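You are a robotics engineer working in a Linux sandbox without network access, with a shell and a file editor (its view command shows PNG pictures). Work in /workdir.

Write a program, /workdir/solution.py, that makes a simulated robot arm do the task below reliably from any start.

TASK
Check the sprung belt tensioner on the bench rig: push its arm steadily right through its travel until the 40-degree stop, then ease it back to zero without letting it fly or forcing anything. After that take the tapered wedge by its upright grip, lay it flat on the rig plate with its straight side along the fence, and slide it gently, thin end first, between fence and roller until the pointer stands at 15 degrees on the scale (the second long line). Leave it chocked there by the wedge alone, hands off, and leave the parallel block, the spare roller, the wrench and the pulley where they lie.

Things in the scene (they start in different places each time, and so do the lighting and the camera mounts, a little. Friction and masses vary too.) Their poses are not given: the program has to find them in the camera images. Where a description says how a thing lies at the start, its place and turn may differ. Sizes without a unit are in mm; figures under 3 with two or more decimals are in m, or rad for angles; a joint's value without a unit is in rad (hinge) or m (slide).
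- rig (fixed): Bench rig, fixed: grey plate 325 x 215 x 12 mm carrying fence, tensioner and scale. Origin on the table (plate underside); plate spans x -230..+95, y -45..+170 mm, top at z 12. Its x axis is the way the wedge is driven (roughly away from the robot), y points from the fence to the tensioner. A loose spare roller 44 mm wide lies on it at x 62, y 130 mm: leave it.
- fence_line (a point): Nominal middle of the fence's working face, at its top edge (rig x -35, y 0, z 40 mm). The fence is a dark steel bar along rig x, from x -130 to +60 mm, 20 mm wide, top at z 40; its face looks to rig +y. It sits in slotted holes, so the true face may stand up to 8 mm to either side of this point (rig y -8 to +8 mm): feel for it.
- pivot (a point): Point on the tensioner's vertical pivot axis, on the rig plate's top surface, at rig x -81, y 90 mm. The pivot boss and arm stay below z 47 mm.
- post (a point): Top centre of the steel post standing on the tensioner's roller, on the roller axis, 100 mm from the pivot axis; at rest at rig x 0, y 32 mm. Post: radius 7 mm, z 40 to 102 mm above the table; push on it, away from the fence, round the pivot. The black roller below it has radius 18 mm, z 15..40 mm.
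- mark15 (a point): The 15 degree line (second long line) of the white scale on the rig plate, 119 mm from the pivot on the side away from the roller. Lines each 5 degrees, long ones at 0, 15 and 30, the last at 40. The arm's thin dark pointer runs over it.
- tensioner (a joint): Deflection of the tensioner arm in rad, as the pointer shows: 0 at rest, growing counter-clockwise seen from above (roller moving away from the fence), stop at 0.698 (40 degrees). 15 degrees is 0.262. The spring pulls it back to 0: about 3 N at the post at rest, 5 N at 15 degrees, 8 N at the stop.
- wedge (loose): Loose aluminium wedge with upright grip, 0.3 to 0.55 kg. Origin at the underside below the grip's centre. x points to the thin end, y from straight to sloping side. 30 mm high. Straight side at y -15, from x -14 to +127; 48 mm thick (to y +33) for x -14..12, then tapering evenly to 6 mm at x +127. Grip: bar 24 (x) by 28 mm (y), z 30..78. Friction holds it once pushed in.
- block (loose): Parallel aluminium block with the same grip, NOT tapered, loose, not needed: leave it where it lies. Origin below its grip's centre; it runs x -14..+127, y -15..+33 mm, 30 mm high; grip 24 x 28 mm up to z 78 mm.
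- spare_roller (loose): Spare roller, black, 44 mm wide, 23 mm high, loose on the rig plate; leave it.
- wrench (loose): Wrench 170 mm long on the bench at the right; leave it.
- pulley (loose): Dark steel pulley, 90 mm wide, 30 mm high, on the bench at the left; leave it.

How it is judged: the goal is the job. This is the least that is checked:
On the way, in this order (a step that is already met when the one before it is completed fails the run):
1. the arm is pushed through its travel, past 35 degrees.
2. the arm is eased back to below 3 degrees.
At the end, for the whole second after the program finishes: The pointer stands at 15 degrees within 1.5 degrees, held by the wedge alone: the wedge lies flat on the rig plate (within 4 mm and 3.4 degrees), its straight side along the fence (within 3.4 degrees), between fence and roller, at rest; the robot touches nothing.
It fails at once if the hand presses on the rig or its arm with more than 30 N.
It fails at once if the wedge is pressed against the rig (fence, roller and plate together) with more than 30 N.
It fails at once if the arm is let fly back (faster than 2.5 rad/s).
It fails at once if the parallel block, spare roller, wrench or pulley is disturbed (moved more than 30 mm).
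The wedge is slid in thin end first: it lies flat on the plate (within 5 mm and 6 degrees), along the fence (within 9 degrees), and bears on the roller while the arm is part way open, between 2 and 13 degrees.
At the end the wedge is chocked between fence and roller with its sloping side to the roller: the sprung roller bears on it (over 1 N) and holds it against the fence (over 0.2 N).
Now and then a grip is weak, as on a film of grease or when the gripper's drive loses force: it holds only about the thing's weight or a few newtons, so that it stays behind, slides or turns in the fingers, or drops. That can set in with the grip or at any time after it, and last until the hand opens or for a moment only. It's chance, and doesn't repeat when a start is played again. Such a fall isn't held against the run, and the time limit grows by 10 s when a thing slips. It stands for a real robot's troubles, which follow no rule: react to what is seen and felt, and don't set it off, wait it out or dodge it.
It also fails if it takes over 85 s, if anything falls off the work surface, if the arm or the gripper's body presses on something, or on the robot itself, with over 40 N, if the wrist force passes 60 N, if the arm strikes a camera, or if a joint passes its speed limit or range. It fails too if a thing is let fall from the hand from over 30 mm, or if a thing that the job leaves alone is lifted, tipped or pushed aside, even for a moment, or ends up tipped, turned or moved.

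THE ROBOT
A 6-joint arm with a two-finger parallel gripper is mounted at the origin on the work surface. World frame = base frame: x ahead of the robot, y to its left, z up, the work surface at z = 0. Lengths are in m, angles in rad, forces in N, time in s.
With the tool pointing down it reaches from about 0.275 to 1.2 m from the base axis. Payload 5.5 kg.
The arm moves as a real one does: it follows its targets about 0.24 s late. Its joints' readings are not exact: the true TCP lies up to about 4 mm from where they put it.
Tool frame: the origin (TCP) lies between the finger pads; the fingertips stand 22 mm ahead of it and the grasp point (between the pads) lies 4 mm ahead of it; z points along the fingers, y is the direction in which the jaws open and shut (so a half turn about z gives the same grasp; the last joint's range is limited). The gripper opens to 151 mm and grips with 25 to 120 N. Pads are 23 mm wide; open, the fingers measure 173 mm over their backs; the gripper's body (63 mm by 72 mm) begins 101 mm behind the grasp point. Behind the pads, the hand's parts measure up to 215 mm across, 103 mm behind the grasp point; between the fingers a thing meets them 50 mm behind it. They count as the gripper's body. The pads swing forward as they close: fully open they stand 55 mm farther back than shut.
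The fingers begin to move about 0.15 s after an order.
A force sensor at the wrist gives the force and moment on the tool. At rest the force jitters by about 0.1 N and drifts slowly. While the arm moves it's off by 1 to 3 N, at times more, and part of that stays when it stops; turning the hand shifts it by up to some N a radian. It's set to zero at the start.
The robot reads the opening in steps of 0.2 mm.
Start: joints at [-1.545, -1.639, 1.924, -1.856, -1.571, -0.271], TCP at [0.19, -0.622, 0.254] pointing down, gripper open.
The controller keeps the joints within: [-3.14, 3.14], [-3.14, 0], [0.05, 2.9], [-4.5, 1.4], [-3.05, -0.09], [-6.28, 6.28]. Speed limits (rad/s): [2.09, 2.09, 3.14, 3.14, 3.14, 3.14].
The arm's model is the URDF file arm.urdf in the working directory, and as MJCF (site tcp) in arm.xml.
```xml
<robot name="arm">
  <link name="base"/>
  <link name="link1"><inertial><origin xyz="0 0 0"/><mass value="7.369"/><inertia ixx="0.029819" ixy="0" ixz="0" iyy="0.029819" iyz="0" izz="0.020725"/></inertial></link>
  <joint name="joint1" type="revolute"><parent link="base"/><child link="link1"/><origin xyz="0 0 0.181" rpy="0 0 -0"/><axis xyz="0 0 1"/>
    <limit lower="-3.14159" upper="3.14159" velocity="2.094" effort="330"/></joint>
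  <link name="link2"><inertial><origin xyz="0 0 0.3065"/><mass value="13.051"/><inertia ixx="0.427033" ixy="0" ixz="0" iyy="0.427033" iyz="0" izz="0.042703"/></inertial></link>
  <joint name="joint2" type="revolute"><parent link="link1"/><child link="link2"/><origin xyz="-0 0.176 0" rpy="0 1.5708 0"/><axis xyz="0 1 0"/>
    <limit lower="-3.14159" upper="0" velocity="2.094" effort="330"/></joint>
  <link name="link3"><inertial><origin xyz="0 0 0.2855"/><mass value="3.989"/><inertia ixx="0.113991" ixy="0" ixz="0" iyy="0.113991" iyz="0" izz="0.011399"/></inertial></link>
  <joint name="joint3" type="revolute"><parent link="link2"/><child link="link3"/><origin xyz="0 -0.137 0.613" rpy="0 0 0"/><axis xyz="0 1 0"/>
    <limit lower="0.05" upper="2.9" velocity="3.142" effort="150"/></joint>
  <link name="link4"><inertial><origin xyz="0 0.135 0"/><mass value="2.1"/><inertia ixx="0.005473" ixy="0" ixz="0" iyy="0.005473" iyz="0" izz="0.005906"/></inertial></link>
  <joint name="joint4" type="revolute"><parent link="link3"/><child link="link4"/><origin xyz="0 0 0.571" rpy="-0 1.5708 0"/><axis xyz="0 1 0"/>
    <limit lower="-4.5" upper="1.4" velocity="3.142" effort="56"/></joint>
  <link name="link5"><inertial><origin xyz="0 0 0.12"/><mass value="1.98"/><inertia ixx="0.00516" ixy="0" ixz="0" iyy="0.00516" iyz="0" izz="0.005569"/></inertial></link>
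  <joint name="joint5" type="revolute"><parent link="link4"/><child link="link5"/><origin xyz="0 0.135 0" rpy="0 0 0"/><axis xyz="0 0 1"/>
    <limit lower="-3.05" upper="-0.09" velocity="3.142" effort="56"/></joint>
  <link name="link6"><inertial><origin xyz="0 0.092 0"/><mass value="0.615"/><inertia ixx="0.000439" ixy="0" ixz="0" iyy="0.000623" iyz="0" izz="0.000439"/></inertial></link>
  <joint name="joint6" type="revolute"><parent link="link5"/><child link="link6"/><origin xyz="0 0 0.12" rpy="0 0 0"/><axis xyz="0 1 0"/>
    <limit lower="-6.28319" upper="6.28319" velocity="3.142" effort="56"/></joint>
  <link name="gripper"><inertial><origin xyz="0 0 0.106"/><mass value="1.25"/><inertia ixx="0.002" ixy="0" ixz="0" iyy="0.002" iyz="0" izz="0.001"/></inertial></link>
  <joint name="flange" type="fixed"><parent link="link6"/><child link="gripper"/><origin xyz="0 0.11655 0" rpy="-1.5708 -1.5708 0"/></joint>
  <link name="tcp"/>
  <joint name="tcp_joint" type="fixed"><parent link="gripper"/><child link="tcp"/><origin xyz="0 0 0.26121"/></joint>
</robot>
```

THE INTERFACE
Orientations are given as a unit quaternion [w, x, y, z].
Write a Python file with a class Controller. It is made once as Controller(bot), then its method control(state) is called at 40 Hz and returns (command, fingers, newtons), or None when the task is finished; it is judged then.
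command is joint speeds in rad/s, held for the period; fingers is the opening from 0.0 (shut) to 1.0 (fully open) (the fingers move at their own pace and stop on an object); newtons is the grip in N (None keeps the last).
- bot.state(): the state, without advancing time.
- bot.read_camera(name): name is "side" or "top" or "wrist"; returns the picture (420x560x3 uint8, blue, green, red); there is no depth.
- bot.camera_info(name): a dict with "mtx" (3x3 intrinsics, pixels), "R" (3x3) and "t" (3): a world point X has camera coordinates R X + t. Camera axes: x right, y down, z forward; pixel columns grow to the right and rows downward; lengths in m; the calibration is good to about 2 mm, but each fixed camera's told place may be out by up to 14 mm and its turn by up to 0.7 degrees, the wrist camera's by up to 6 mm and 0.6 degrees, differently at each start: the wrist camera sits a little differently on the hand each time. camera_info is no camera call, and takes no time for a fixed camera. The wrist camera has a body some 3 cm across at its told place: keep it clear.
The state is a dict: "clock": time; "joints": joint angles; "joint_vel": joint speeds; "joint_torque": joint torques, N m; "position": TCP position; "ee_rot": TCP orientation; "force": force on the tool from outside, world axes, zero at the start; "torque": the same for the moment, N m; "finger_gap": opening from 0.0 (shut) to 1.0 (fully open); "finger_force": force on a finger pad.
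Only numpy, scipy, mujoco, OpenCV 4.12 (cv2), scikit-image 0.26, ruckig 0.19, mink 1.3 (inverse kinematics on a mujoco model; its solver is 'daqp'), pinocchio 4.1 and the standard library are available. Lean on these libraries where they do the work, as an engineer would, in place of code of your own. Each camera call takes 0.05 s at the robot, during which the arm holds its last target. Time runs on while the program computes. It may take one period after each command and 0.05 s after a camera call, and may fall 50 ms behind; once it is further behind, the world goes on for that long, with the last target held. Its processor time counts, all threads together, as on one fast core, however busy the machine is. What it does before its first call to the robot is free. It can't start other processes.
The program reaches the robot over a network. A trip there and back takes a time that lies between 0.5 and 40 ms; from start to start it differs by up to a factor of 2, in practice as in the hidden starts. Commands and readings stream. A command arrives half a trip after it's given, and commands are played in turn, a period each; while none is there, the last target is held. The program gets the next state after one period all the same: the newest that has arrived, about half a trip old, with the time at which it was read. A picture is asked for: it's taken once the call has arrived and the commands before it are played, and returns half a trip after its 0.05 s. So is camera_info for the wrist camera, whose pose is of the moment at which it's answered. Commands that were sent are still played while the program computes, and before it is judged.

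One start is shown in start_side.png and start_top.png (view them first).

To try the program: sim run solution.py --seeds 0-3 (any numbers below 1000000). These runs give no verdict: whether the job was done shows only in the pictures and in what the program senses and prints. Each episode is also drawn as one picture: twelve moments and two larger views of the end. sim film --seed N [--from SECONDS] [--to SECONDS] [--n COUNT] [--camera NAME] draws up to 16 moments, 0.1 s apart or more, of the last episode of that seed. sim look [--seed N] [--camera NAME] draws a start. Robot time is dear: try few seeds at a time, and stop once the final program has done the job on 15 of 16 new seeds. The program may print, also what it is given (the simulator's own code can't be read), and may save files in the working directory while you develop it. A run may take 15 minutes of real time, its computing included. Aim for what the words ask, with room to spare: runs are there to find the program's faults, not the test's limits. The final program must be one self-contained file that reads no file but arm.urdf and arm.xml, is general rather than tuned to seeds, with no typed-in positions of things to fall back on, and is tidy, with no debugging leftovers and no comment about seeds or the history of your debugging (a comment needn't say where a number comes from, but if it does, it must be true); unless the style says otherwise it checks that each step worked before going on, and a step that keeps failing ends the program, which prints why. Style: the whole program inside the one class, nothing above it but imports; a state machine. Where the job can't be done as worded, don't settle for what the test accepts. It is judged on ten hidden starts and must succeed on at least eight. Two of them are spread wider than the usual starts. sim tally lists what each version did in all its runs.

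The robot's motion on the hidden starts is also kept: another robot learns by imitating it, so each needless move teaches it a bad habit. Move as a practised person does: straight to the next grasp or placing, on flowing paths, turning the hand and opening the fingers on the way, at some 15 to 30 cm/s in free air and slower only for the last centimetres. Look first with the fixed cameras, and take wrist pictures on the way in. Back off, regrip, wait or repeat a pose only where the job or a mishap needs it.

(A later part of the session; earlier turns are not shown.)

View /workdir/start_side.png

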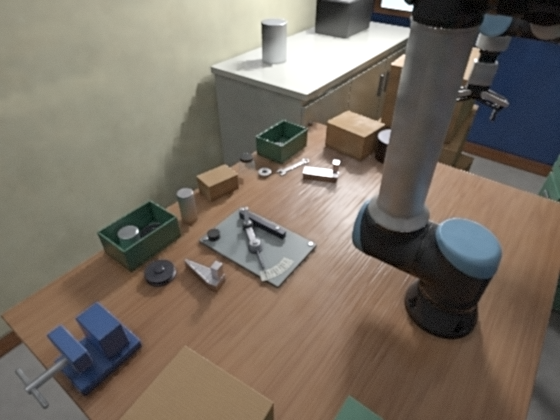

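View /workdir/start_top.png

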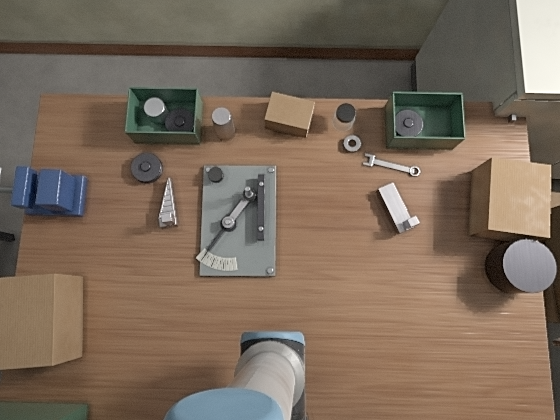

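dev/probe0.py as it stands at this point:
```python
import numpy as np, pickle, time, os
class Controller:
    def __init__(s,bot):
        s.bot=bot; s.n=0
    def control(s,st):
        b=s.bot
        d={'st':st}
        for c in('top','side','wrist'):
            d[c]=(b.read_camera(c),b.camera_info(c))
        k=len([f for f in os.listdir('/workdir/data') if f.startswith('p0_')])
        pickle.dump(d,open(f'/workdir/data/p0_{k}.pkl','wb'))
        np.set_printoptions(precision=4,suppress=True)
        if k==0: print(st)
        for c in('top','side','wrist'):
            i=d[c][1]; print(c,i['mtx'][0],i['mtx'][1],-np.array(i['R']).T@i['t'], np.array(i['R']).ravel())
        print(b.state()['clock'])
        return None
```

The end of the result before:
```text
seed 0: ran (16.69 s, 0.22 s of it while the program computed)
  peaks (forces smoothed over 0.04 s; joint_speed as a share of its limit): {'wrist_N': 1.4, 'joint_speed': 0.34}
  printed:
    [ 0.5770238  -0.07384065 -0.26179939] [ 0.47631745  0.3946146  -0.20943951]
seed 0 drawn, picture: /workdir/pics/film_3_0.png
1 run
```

```bash
cd /workdir; python3 -c "
import pickle,cv2,numpy as np
d=pickle.load(open('data/p1_0.pkl','rb'))
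for p in d['pics']: print(p['c'],p['n'],p['t0'],p['s1']['clock'],p['s2']['clock'], d['log'][p['n']-1][0]['clock'],d['log'][min(p['n'],len(d['log'])-1)][0]['clock'])
ims=[p['im'] for p in d['pics'][1:]]
print(len(ims))
cv2.imwrite('/tmp/m.png',np.vstack([np.hstack(ims[i*3:i*3+3]) for i in range(4)]))
import matplotlib"
```

View /tmp/m.png

View /workdir/pics/film_3_0.png

```text
top 0 0.0 0.05 0.05 15.3167 0.0
wrist 0 0.2667 0.3167 0.3167 15.3167 0.0
wrist 99 2.7917 2.8417 2.85 2.7667 2.7917
wrist 114 3.225 3.275 3.275 3.2 3.225
wrist 129 3.65 3.7 3.7 3.625 3.65
wrist 164 4.575 4.625 4.625 4.55 4.575
wrist 187 5.2 5.25 5.2583 5.175 5.2
wrist 236 6.4833 6.5333 6.5333 6.4583 6.4833
side 236 6.5333 6.5833 6.5833 6.4583 6.4833
wrist 320 8.6833 8.7333 8.7333 8.6583 8.6833
wrist 404 10.8333 10.8833 10.8833 10.8083 10.8333
wrist 516 13.6833 13.7417 13.7417 13.6583 13.6833
wrist 580 15.3417 15.3917 15.3917 15.3167 15.3167
12
Traceback (most recent call last):
  File "<string>", line 8, in <module>
    import matplotlib
ModuleNotFoundError: No module named 'matplotlib'
```

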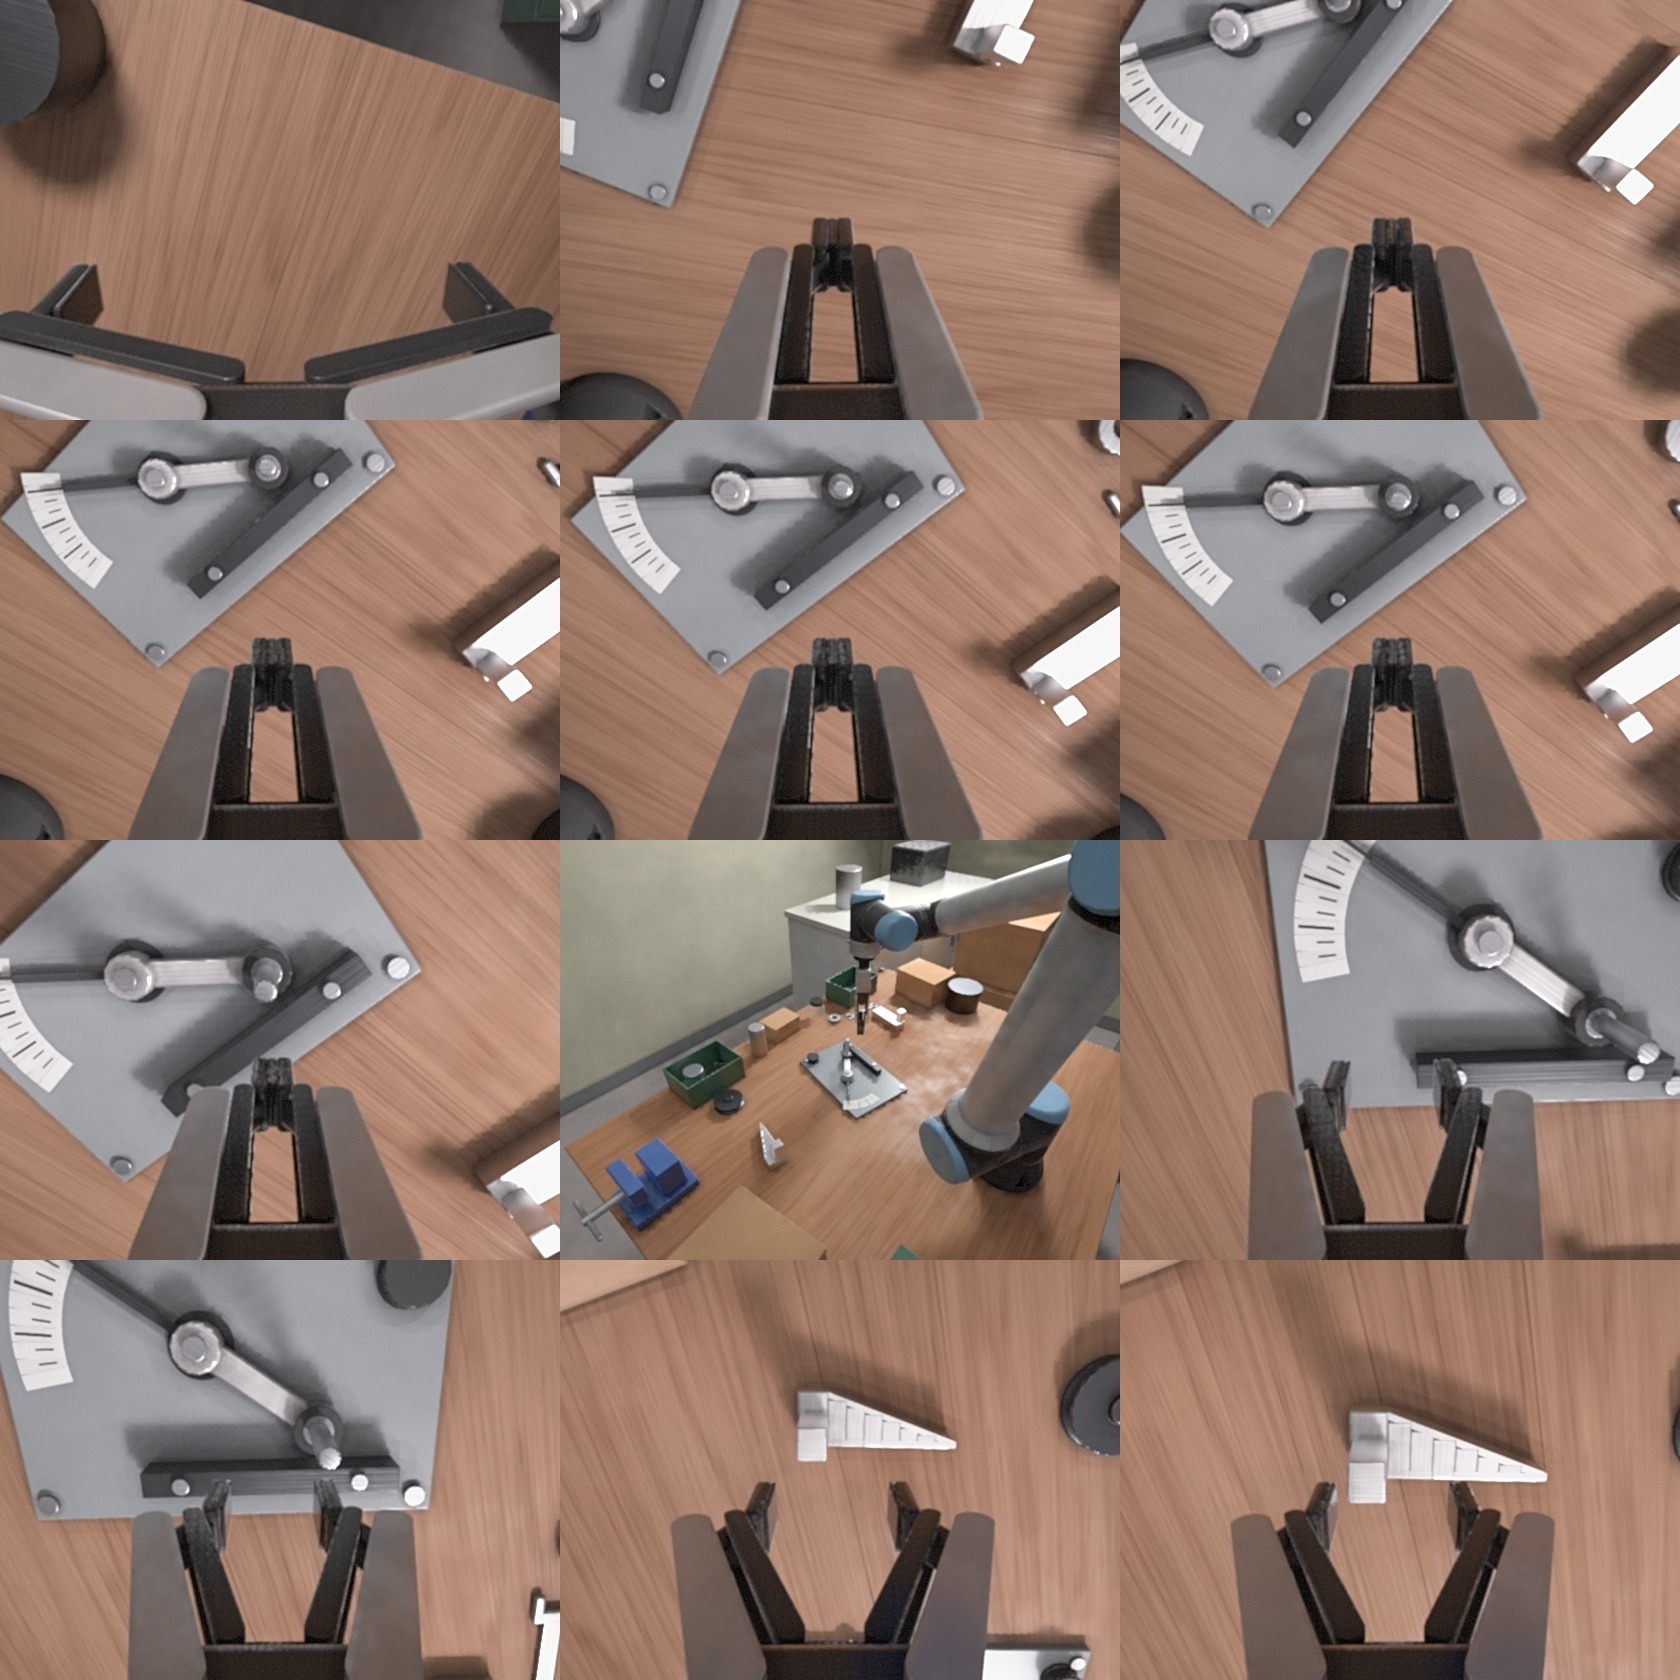

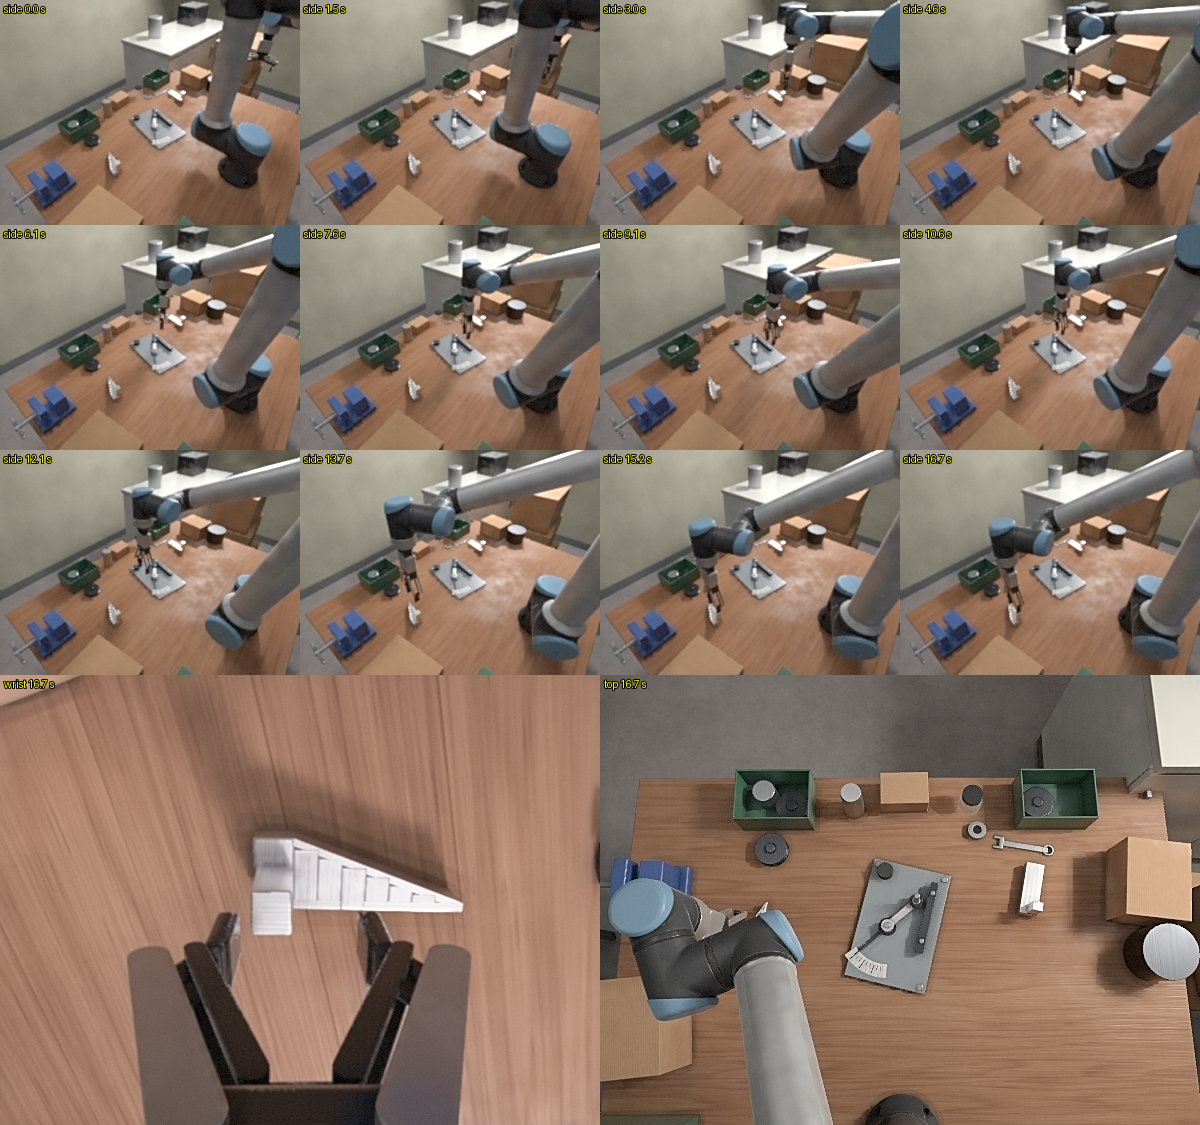

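```bash
cd /workdir; cat > dev/plot.py <<'E'
import numpy as np, cv2
COL=[(0,0,220),(0,150,0),(220,0,0),(0,150,200),(150,0,150),(100,100,100)]
def plot(t,panels,fn='/tmp/p.png',W=1500,H=220,marks=()):
    out=[]; t=np.asarray(t)
    for name,Y in panels:
        Y=np.asarray(Y,float).reshape(len(t),-1); im=np.full((H,W,3),255,np.uint8)
        lo,hi=np.nanmin(Y),np.nanmax(Y); hi+=1e-9
        X=lambda t_:60+(t_-t[0])/(t[-1]-t[0])*(W-70); V=lambda y:H-15-(y-lo)/(hi-lo)*(H-30)
        st=10**np.floor(np.log10((hi-lo)/2)); st*= 5 if (hi-lo)/st>12 else 1
        for y in np.arange(np.ceil(lo/st)*st,hi,st):
            cv2.line(im,(60,int(V(y))),(W,int(V(y))),(220,)*3); cv2.putText(im,f'{y:.4g}',(2,int(V(y))+4),0,.4,(0,0,0))
        for x in np.arange(np.ceil(t[0]),t[-1],1):
            cv2.line(im,(int(X(x)),0),(int(X(x)),H),(220,)*3); cv2.putText(im,f'{x:.0f}',(int(X(x)),H-2),0,.4,(0,0,0))
        for x,n in marks:
            cv2.line(im,(int(X(x)),0),(int(X(x)),H),(0,200,255)); cv2.putText(im,n,(int(X(x)),28),0,.4,(0,0,0))
        for k in range(Y.shape[1]): cv2.polylines(im,[np.int32(np.c_[X(t),V(Y[:,k])]*16)],False,COL[k%6],1,cv2.LINE_AA,4)
        cv2.putText(im,name,(70,14),0,.5,(0,0,0)); out.append(im)
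    cv2.imwrite(fn,np.vstack(out))
E
cat > /tmp/a.py <<'E'
import sys; sys.path.insert(0,'dev')
from plot import *; import pickle
from scipy.spatial.transform import Rotation as Ro
np.set_printoptions(precision=5,suppress=True,linewidth=150)
d=pickle.load(open('data/p1_0.pkl','rb')); L=d['log']
t=np.array([l[0]['clock'] for l in L]); P=np.array([l[0]['position'] for l in L]); X=np.array([l[1] for l in L]); F=np.array([l[0]['force'] for l in L]);M=np.array([l[0]['torque'] for l in L])
plot(t,[('pos',np.c_[P,X[:,:3]]),('err mm',(X[:,:3]-P)*1e3),('F',F),('M',M),('gap',[[l[0]['finger_gap'],l[3]] for l in L]),('qd',[l[0]['joint_vel'] for l in L])])
for p in d['pics']:
    if p['c']!='wrist': continue
    s=p['s2'];R=Ro.from_quat(s['ee_rot'],scalar_first=True).as_matrix(); i=p['info']; Rc=np.array(i['R']); c=-Rc.T@i['t']
    print(R.T@(c-s['position']), Ro.from_matrix(R.T@Rc.T).as_rotvec(), L[p['n']-1][1][:3]-s['position'])
from scipy.optimize import least_squares
i0,i1=322,400
tt=t[i0:i1]; 
def sim(p):
    T=np.arange(tt[0],tt[-1]+.01,.001); u=np.interp(T-p[0],tt+.025,X[i0:i1,0]); a=b=u[0]; o=[]
    for x in u: a+=(x-a)*.001/p[1]; b+=(a-b)*.001/p[2]; o.append(b)
    return (np.interp(tt,T,o)-P[i0:i1,0]+p[3])*1e3
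r=least_squares(sim,[.05,.1,.05,0],bounds=([0,.002,.002,-1],[1,1,1,1])); print(r.x,np.abs(r.fun).max())
a,b=[pickle.load(open(f'data/p0_{k}.pkl','rb'))['wrist'][0] for k in (0,1)]
cv2.imwrite('/tmp/m.png',np.hstack([a,b]))
E
python3 /tmp/a.py
```

View /tmp/p.png

View /tmp/m.png

```text
[ 0.09214  0.00201 -0.20175] [-0.27159 -0.27197  1.55288] [ 0.28622  1.01621 -0.13401]
[ 0.09214  0.00201 -0.20175] [-0.27159 -0.27197  1.55288] [ 0.02175  0.03947 -0.00029]
[ 0.09215  0.00201 -0.20175] [-0.27159 -0.27197  1.55287] [ 0.01413  0.02485 -0.00024]
[ 0.09214  0.00201 -0.20175] [-0.27159 -0.27197  1.55288] [ 0.0053   0.00911 -0.00014]
[ 0.09214  0.00201 -0.20175] [-0.27159 -0.27197  1.55288] [ 0.00001  0.00001 -0.     ]
[ 0.09214  0.00201 -0.20175] [-0.27159 -0.27197  1.55288] [ 0.00852  0.00391 -0.02187]
[ 0.09214  0.00201 -0.20175] [-0.27159 -0.27197  1.55288] [ 0.00002  0.00001 -0.00005]
[ 0.09214  0.00201 -0.20175] [-0.27159 -0.27197  1.55288] [-0.00003  0.00002 -0.00001]
[ 0.09215  0.00201 -0.20175] [-0.27159 -0.27197  1.55288] [ 0.00003 -0.00001 -0.     ]
[ 0.09215  0.00201 -0.20175] [-0.27159 -0.27197  1.55288] [-0.00001  0.00004  0.00001]
[ 0.09215  0.00201 -0.20175] [-0.27159 -0.27197  1.55288] [ 0.      -0.      -0.00006]
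[ 0.03423  0.09892  0.09892 -0.00006] 0.04753414286001552
```

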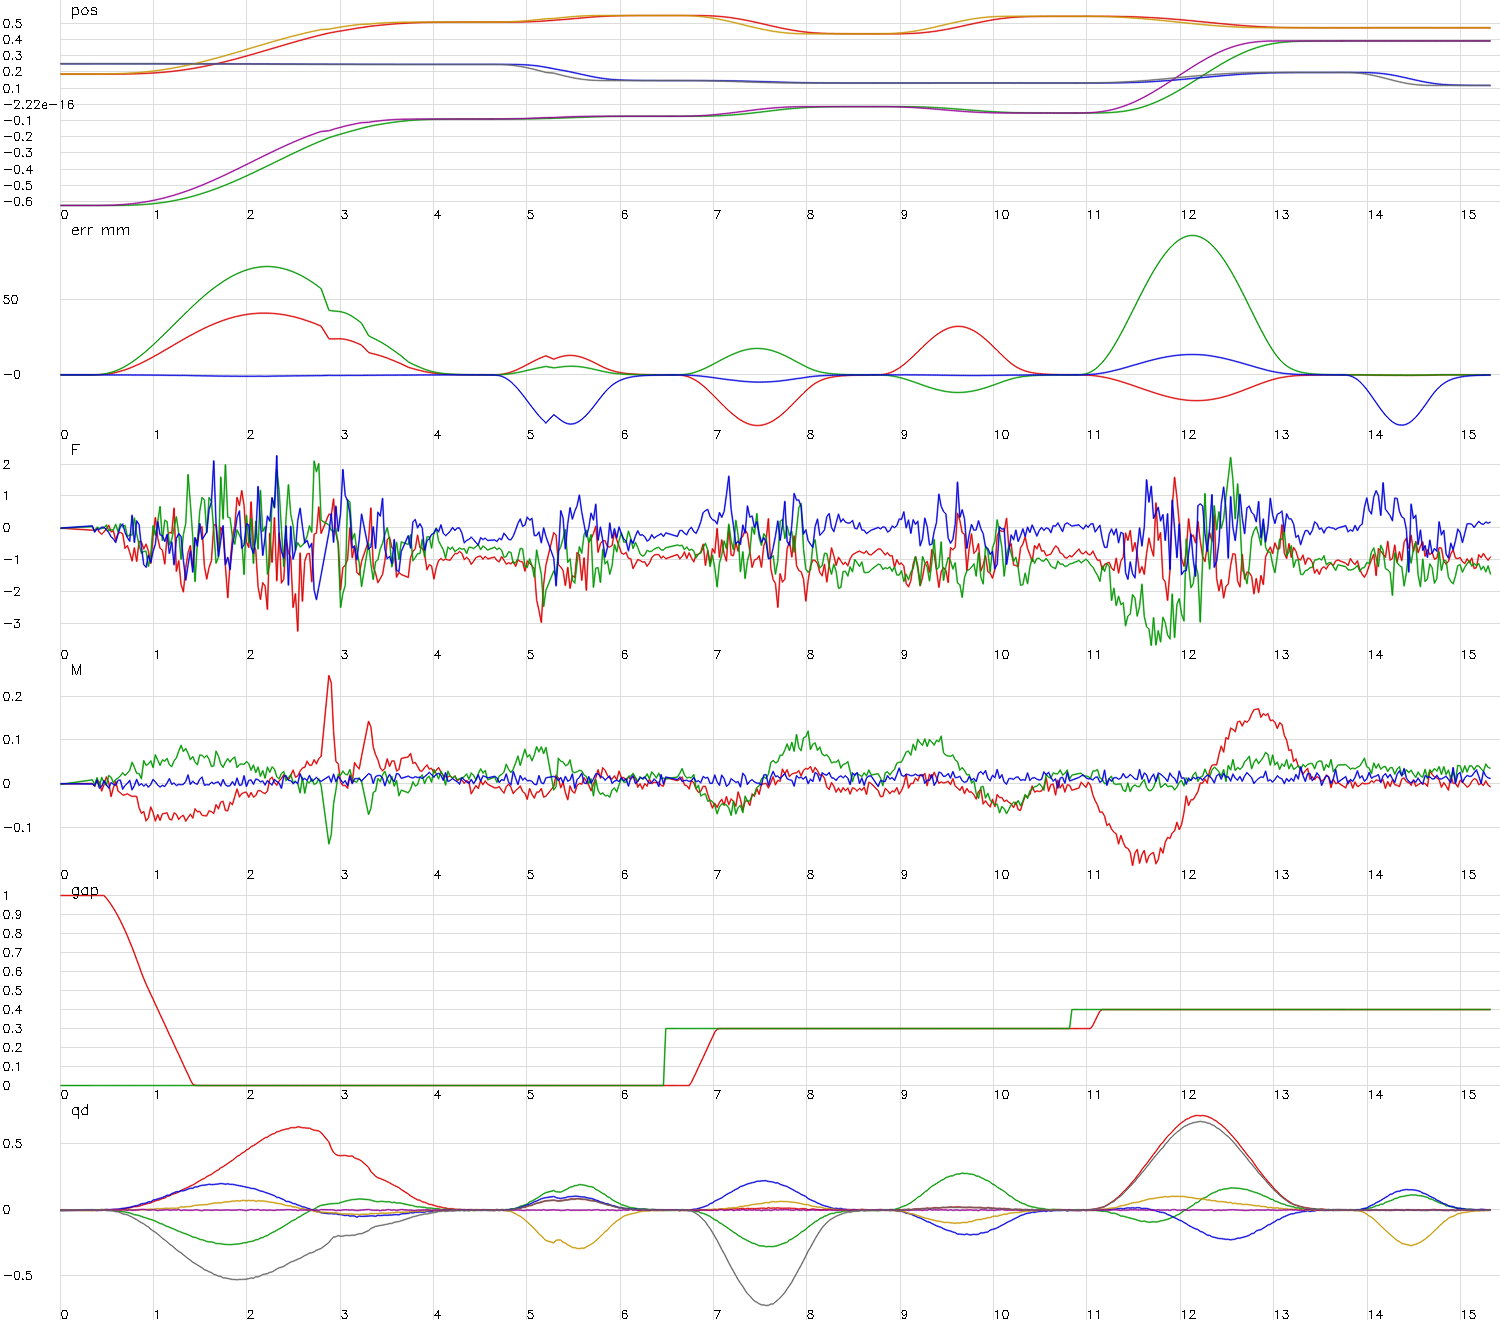

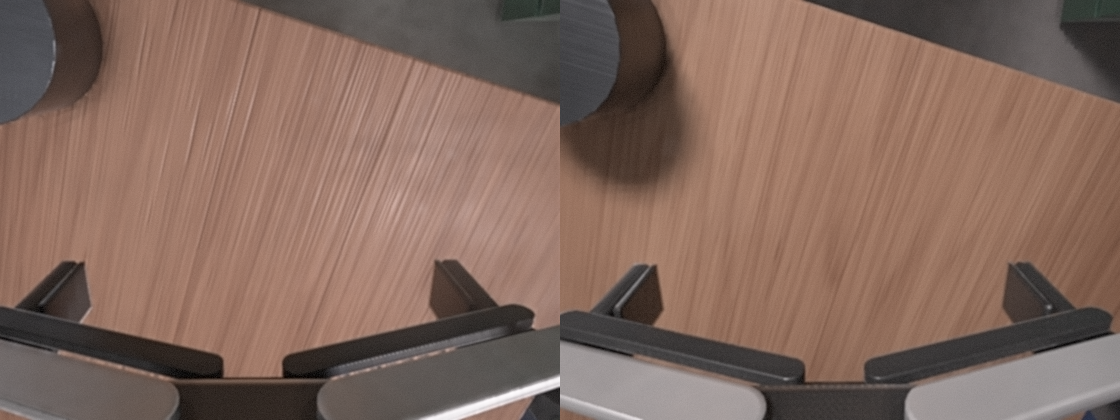

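```bash
cd /workdir; python3 -c "
import pickle,cv2,numpy as np
d=pickle.load(open('data/p1_0.pkl','rb')); P=d['pics']
z=lambda a,k:cv2.resize(a,None,fx=k,fy=k,interpolation=cv2.INTER_CUBIC)
cv2.imwrite('/tmp/m.png',z(P[10]['im'][:300],3))
cv2.imwrite('/tmp/z.png',np.hstack([z(P[3]['im'][200:420,170:370],4),z(P[12]['im'][100:320,200:450],4)]))
cv2.imwrite('/tmp/p.png',z(P[7]['im'][30:350,:450],3))
"
```

View /tmp/m.png

View /tmp/z.png

View /tmp/p.png

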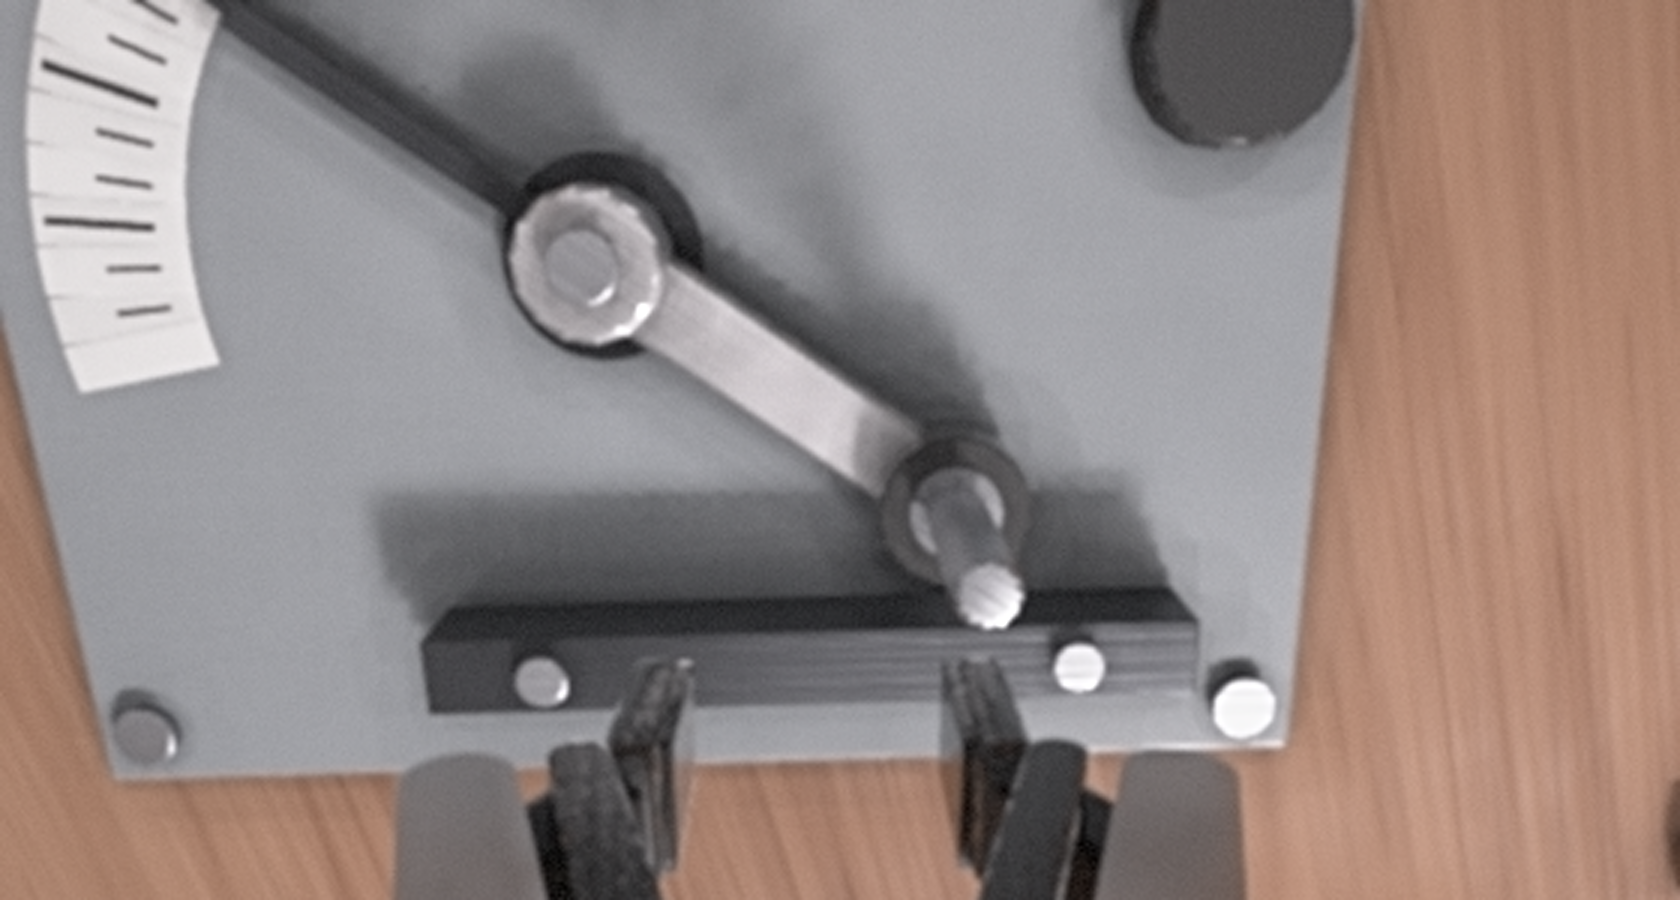

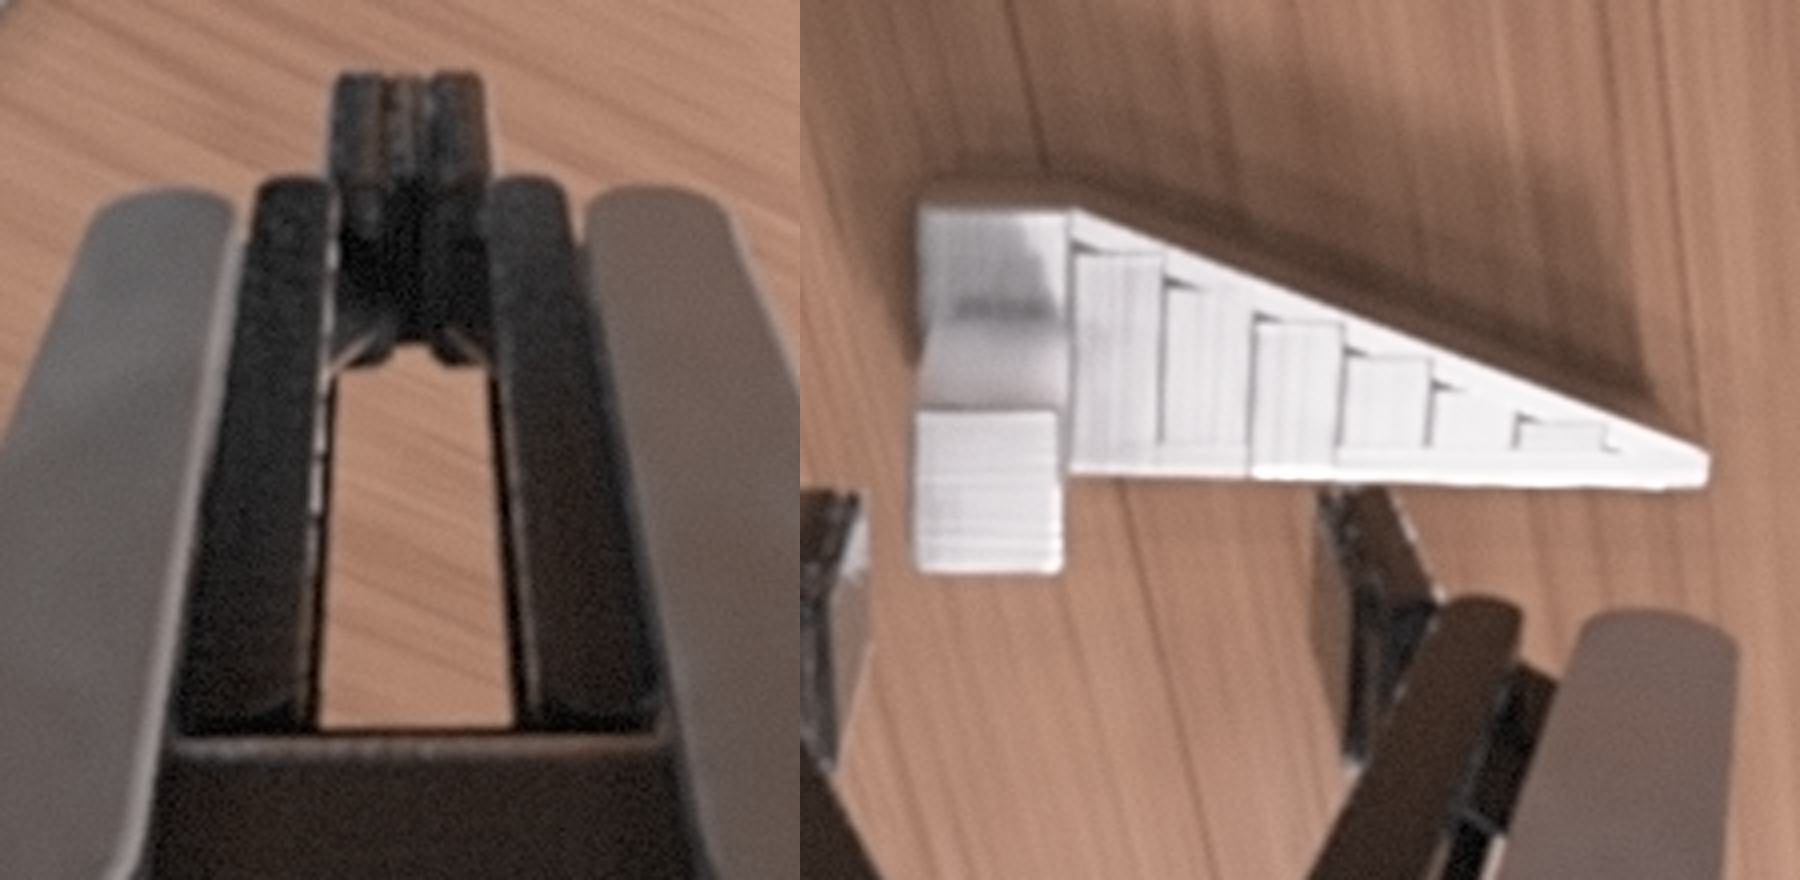

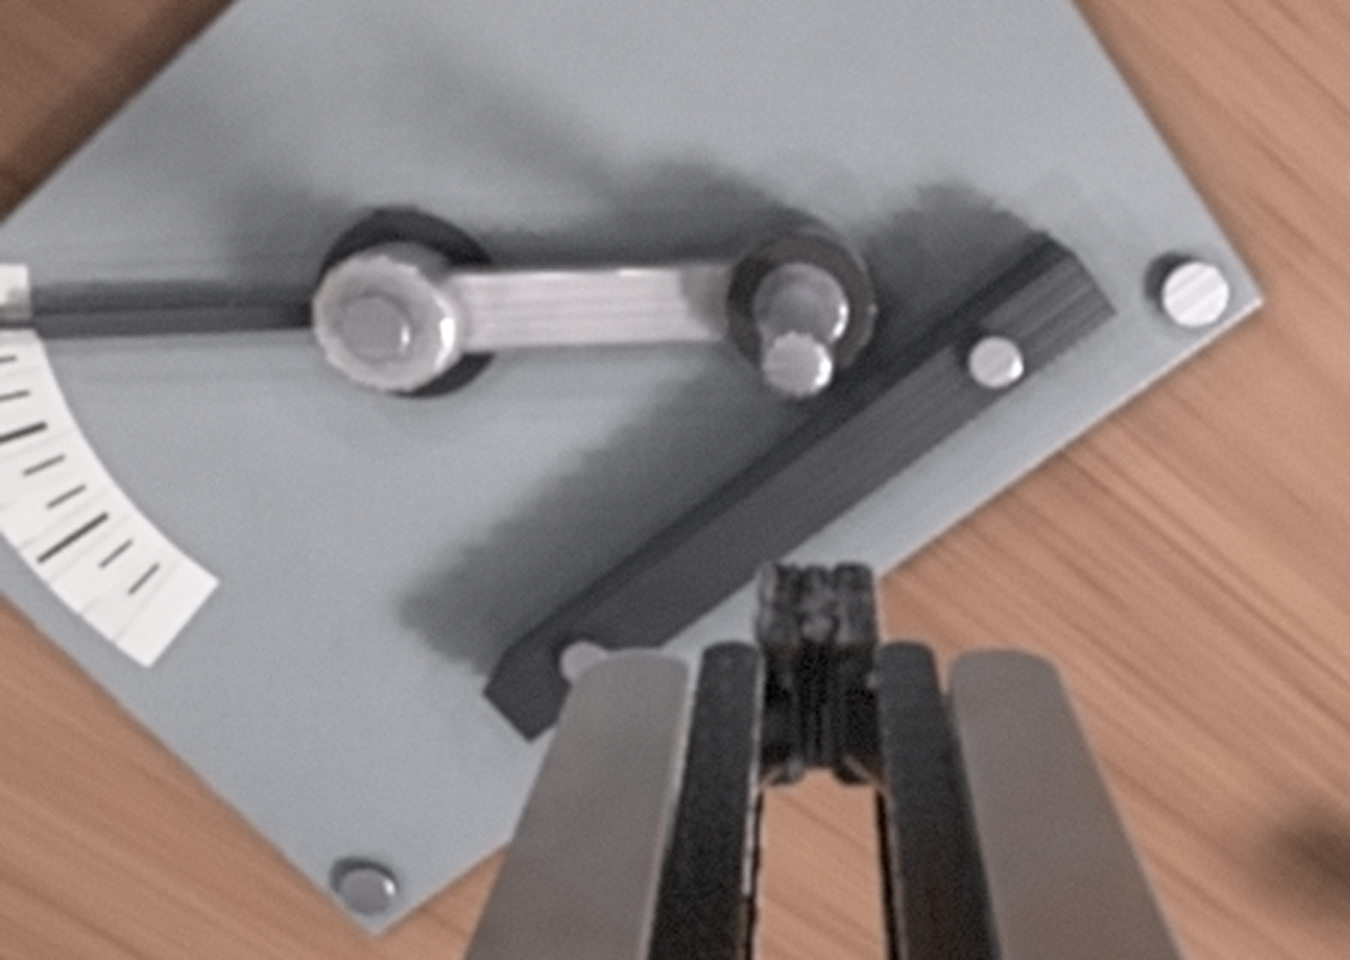

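```bash
cd /workdir; cat > /tmp/b.py <<'E'
import sys; sys.path.insert(0,'dev')
import pickle,cv2,numpy as np
from scipy.spatial.transform import Rotation as Ro
from scipy.optimize import least_squares
np.set_printoptions(precision=4,suppress=True,linewidth=150)
d=pickle.load(open('data/p1_0.pkl','rb')); P=d['pics']
K=np.array(P[1]['info']['mtx'])
def plan(img,R,t,z,x0,y1,nx,ny,res):
    H=K@np.c_[R[:,0]*res,-R[:,1]*res,R@[x0,y1,z]+t]
    return cv2.warpPerspective(img,H,(nx,ny),flags=cv2.INTER_CUBIC|cv2.WARP_INVERSE_MAP)
def seg(a,b,n): return np.linspace(a,b,n+2)[1:-1],np.tile(np.subtract(b,a)/np.linalg.norm(np.subtract(b,a)),(n,1))
C=np.array([[-.23,-.045,.012],[.095,-.045,.012],[.095,.17,.012],[-.23,.17,.012]])
S=[seg(C[i],C[(i+1)%4],40) for i in range(4)]; X=np.vstack([s[0] for s in S]); T=np.vstack([s[1] for s in S])
def pose(p,inf):
    R=np.array(inf['R']);t=np.array(inf['t']); Rr=Ro.from_euler('z',d['rig'][2]).as_matrix()
    R,t=R@Rr,R@np.r_[d['rig'][:2],0]+t
    Q=Ro.from_rotvec(p[3:]).as_matrix(); return Q@R,Q@t+p[:3]
def pr(R,t,X): q=(X@R.T+t)@K.T; return q[:,:2]/q[:,2:]
cams={}
for k in (5,7,9,10):
    im=P[k]['im']; f=cv2.GaussianBlur(im.astype(np.float32),(0,0),1); w=(f[...,2]-f[...,0])/(f[...,2]+f[...,0]+8)
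    p=np.zeros(6)
    for g in (40,20,6,3,3):
        R,t=pose(p,P[k]['info']); u=pr(R,t,X); tt=pr(R,t,X+T*1e-3)-u; n=np.c_[-tt[:,1],tt[:,0]]; n/=np.linalg.norm(n,axis=1)[:,None]
        s=np.arange(-g-1,g+1.1,.25); m=(u[:,None]+s[None,:,None]*n[:,None]).astype(np.float32)
        pf=cv2.remap(w,m[...,0],m[...,1],cv2.INTER_LINEAR,borderMode=cv2.BORDER_REPLICATE); gr=pf[:,8:]-pf[:,:-8]; j=gr.argmax(1)
        ok=(gr.max(1)>.05)&(u>5).all(1)&(u<[555,415]).all(1)&~((u[:,1]>210)&(abs(u[:,0]-273)<140)); z=u+s[4:-4][j][:,None]*n
        r=least_squares(lambda p:np.r_[((pr(*pose(p,P[k]['info']),X)-z)*n).sum(1)[ok],p[3:]/.005],p,loss='cauchy',f_scale=max(.5,g/8),x_scale=.001); p=r.x
    print(k,p,ok.sum(),np.median(abs(r.fun))); cams[k]=pose(p,P[k]['info']); R,t=cams[k]; print('cam',-R.T@t)
a=np.radians(-35.45); Ra=Ro.from_euler('z',a).as_matrix(); piv=np.array([-.08146,.09,0])
out=[]
for z in (.02,.035):
  for k in cams:
    R,t=cams[k]; im=plan(P[k]['im'],R@Ra,R@piv+t,z,-.15,.03,1500,300,.0002)
    for y in range(0,300,50): 
        for x in range(0,1500,50): cv2.circle(im,(x,y),1,(0,0,255) if y==150 or x==750 else (0,255,0),-1)
    out.append(im[50:260])
cv2.imwrite('/tmp/m.png',np.vstack(out))
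E
python3 /tmp/b.py
```

View /tmp/m.png

```text
5 [ 0.0006  0.01   -0.003   0.0123 -0.0002 -0.0292] 90 0.19559671432252437
cam [0.0004 0.0502 0.4454]
7 [-0.0031  0.0079 -0.0036  0.0103  0.0056 -0.0297] 74 0.1702555808363172
cam [0.037  0.0734 0.3457]
9 [ 0.0854 -0.0444 -0.3753 -0.      0.      0.    ] 0 1.0598251598335667e-22
cam [-0.2333 -0.0521 -0.0011]
10 [-0.0005  0.0031 -0.003   0.0003  0.0014 -0.0311] 64 0.2076338666949176
cam [-0.0324  0.109   0.3329]
```

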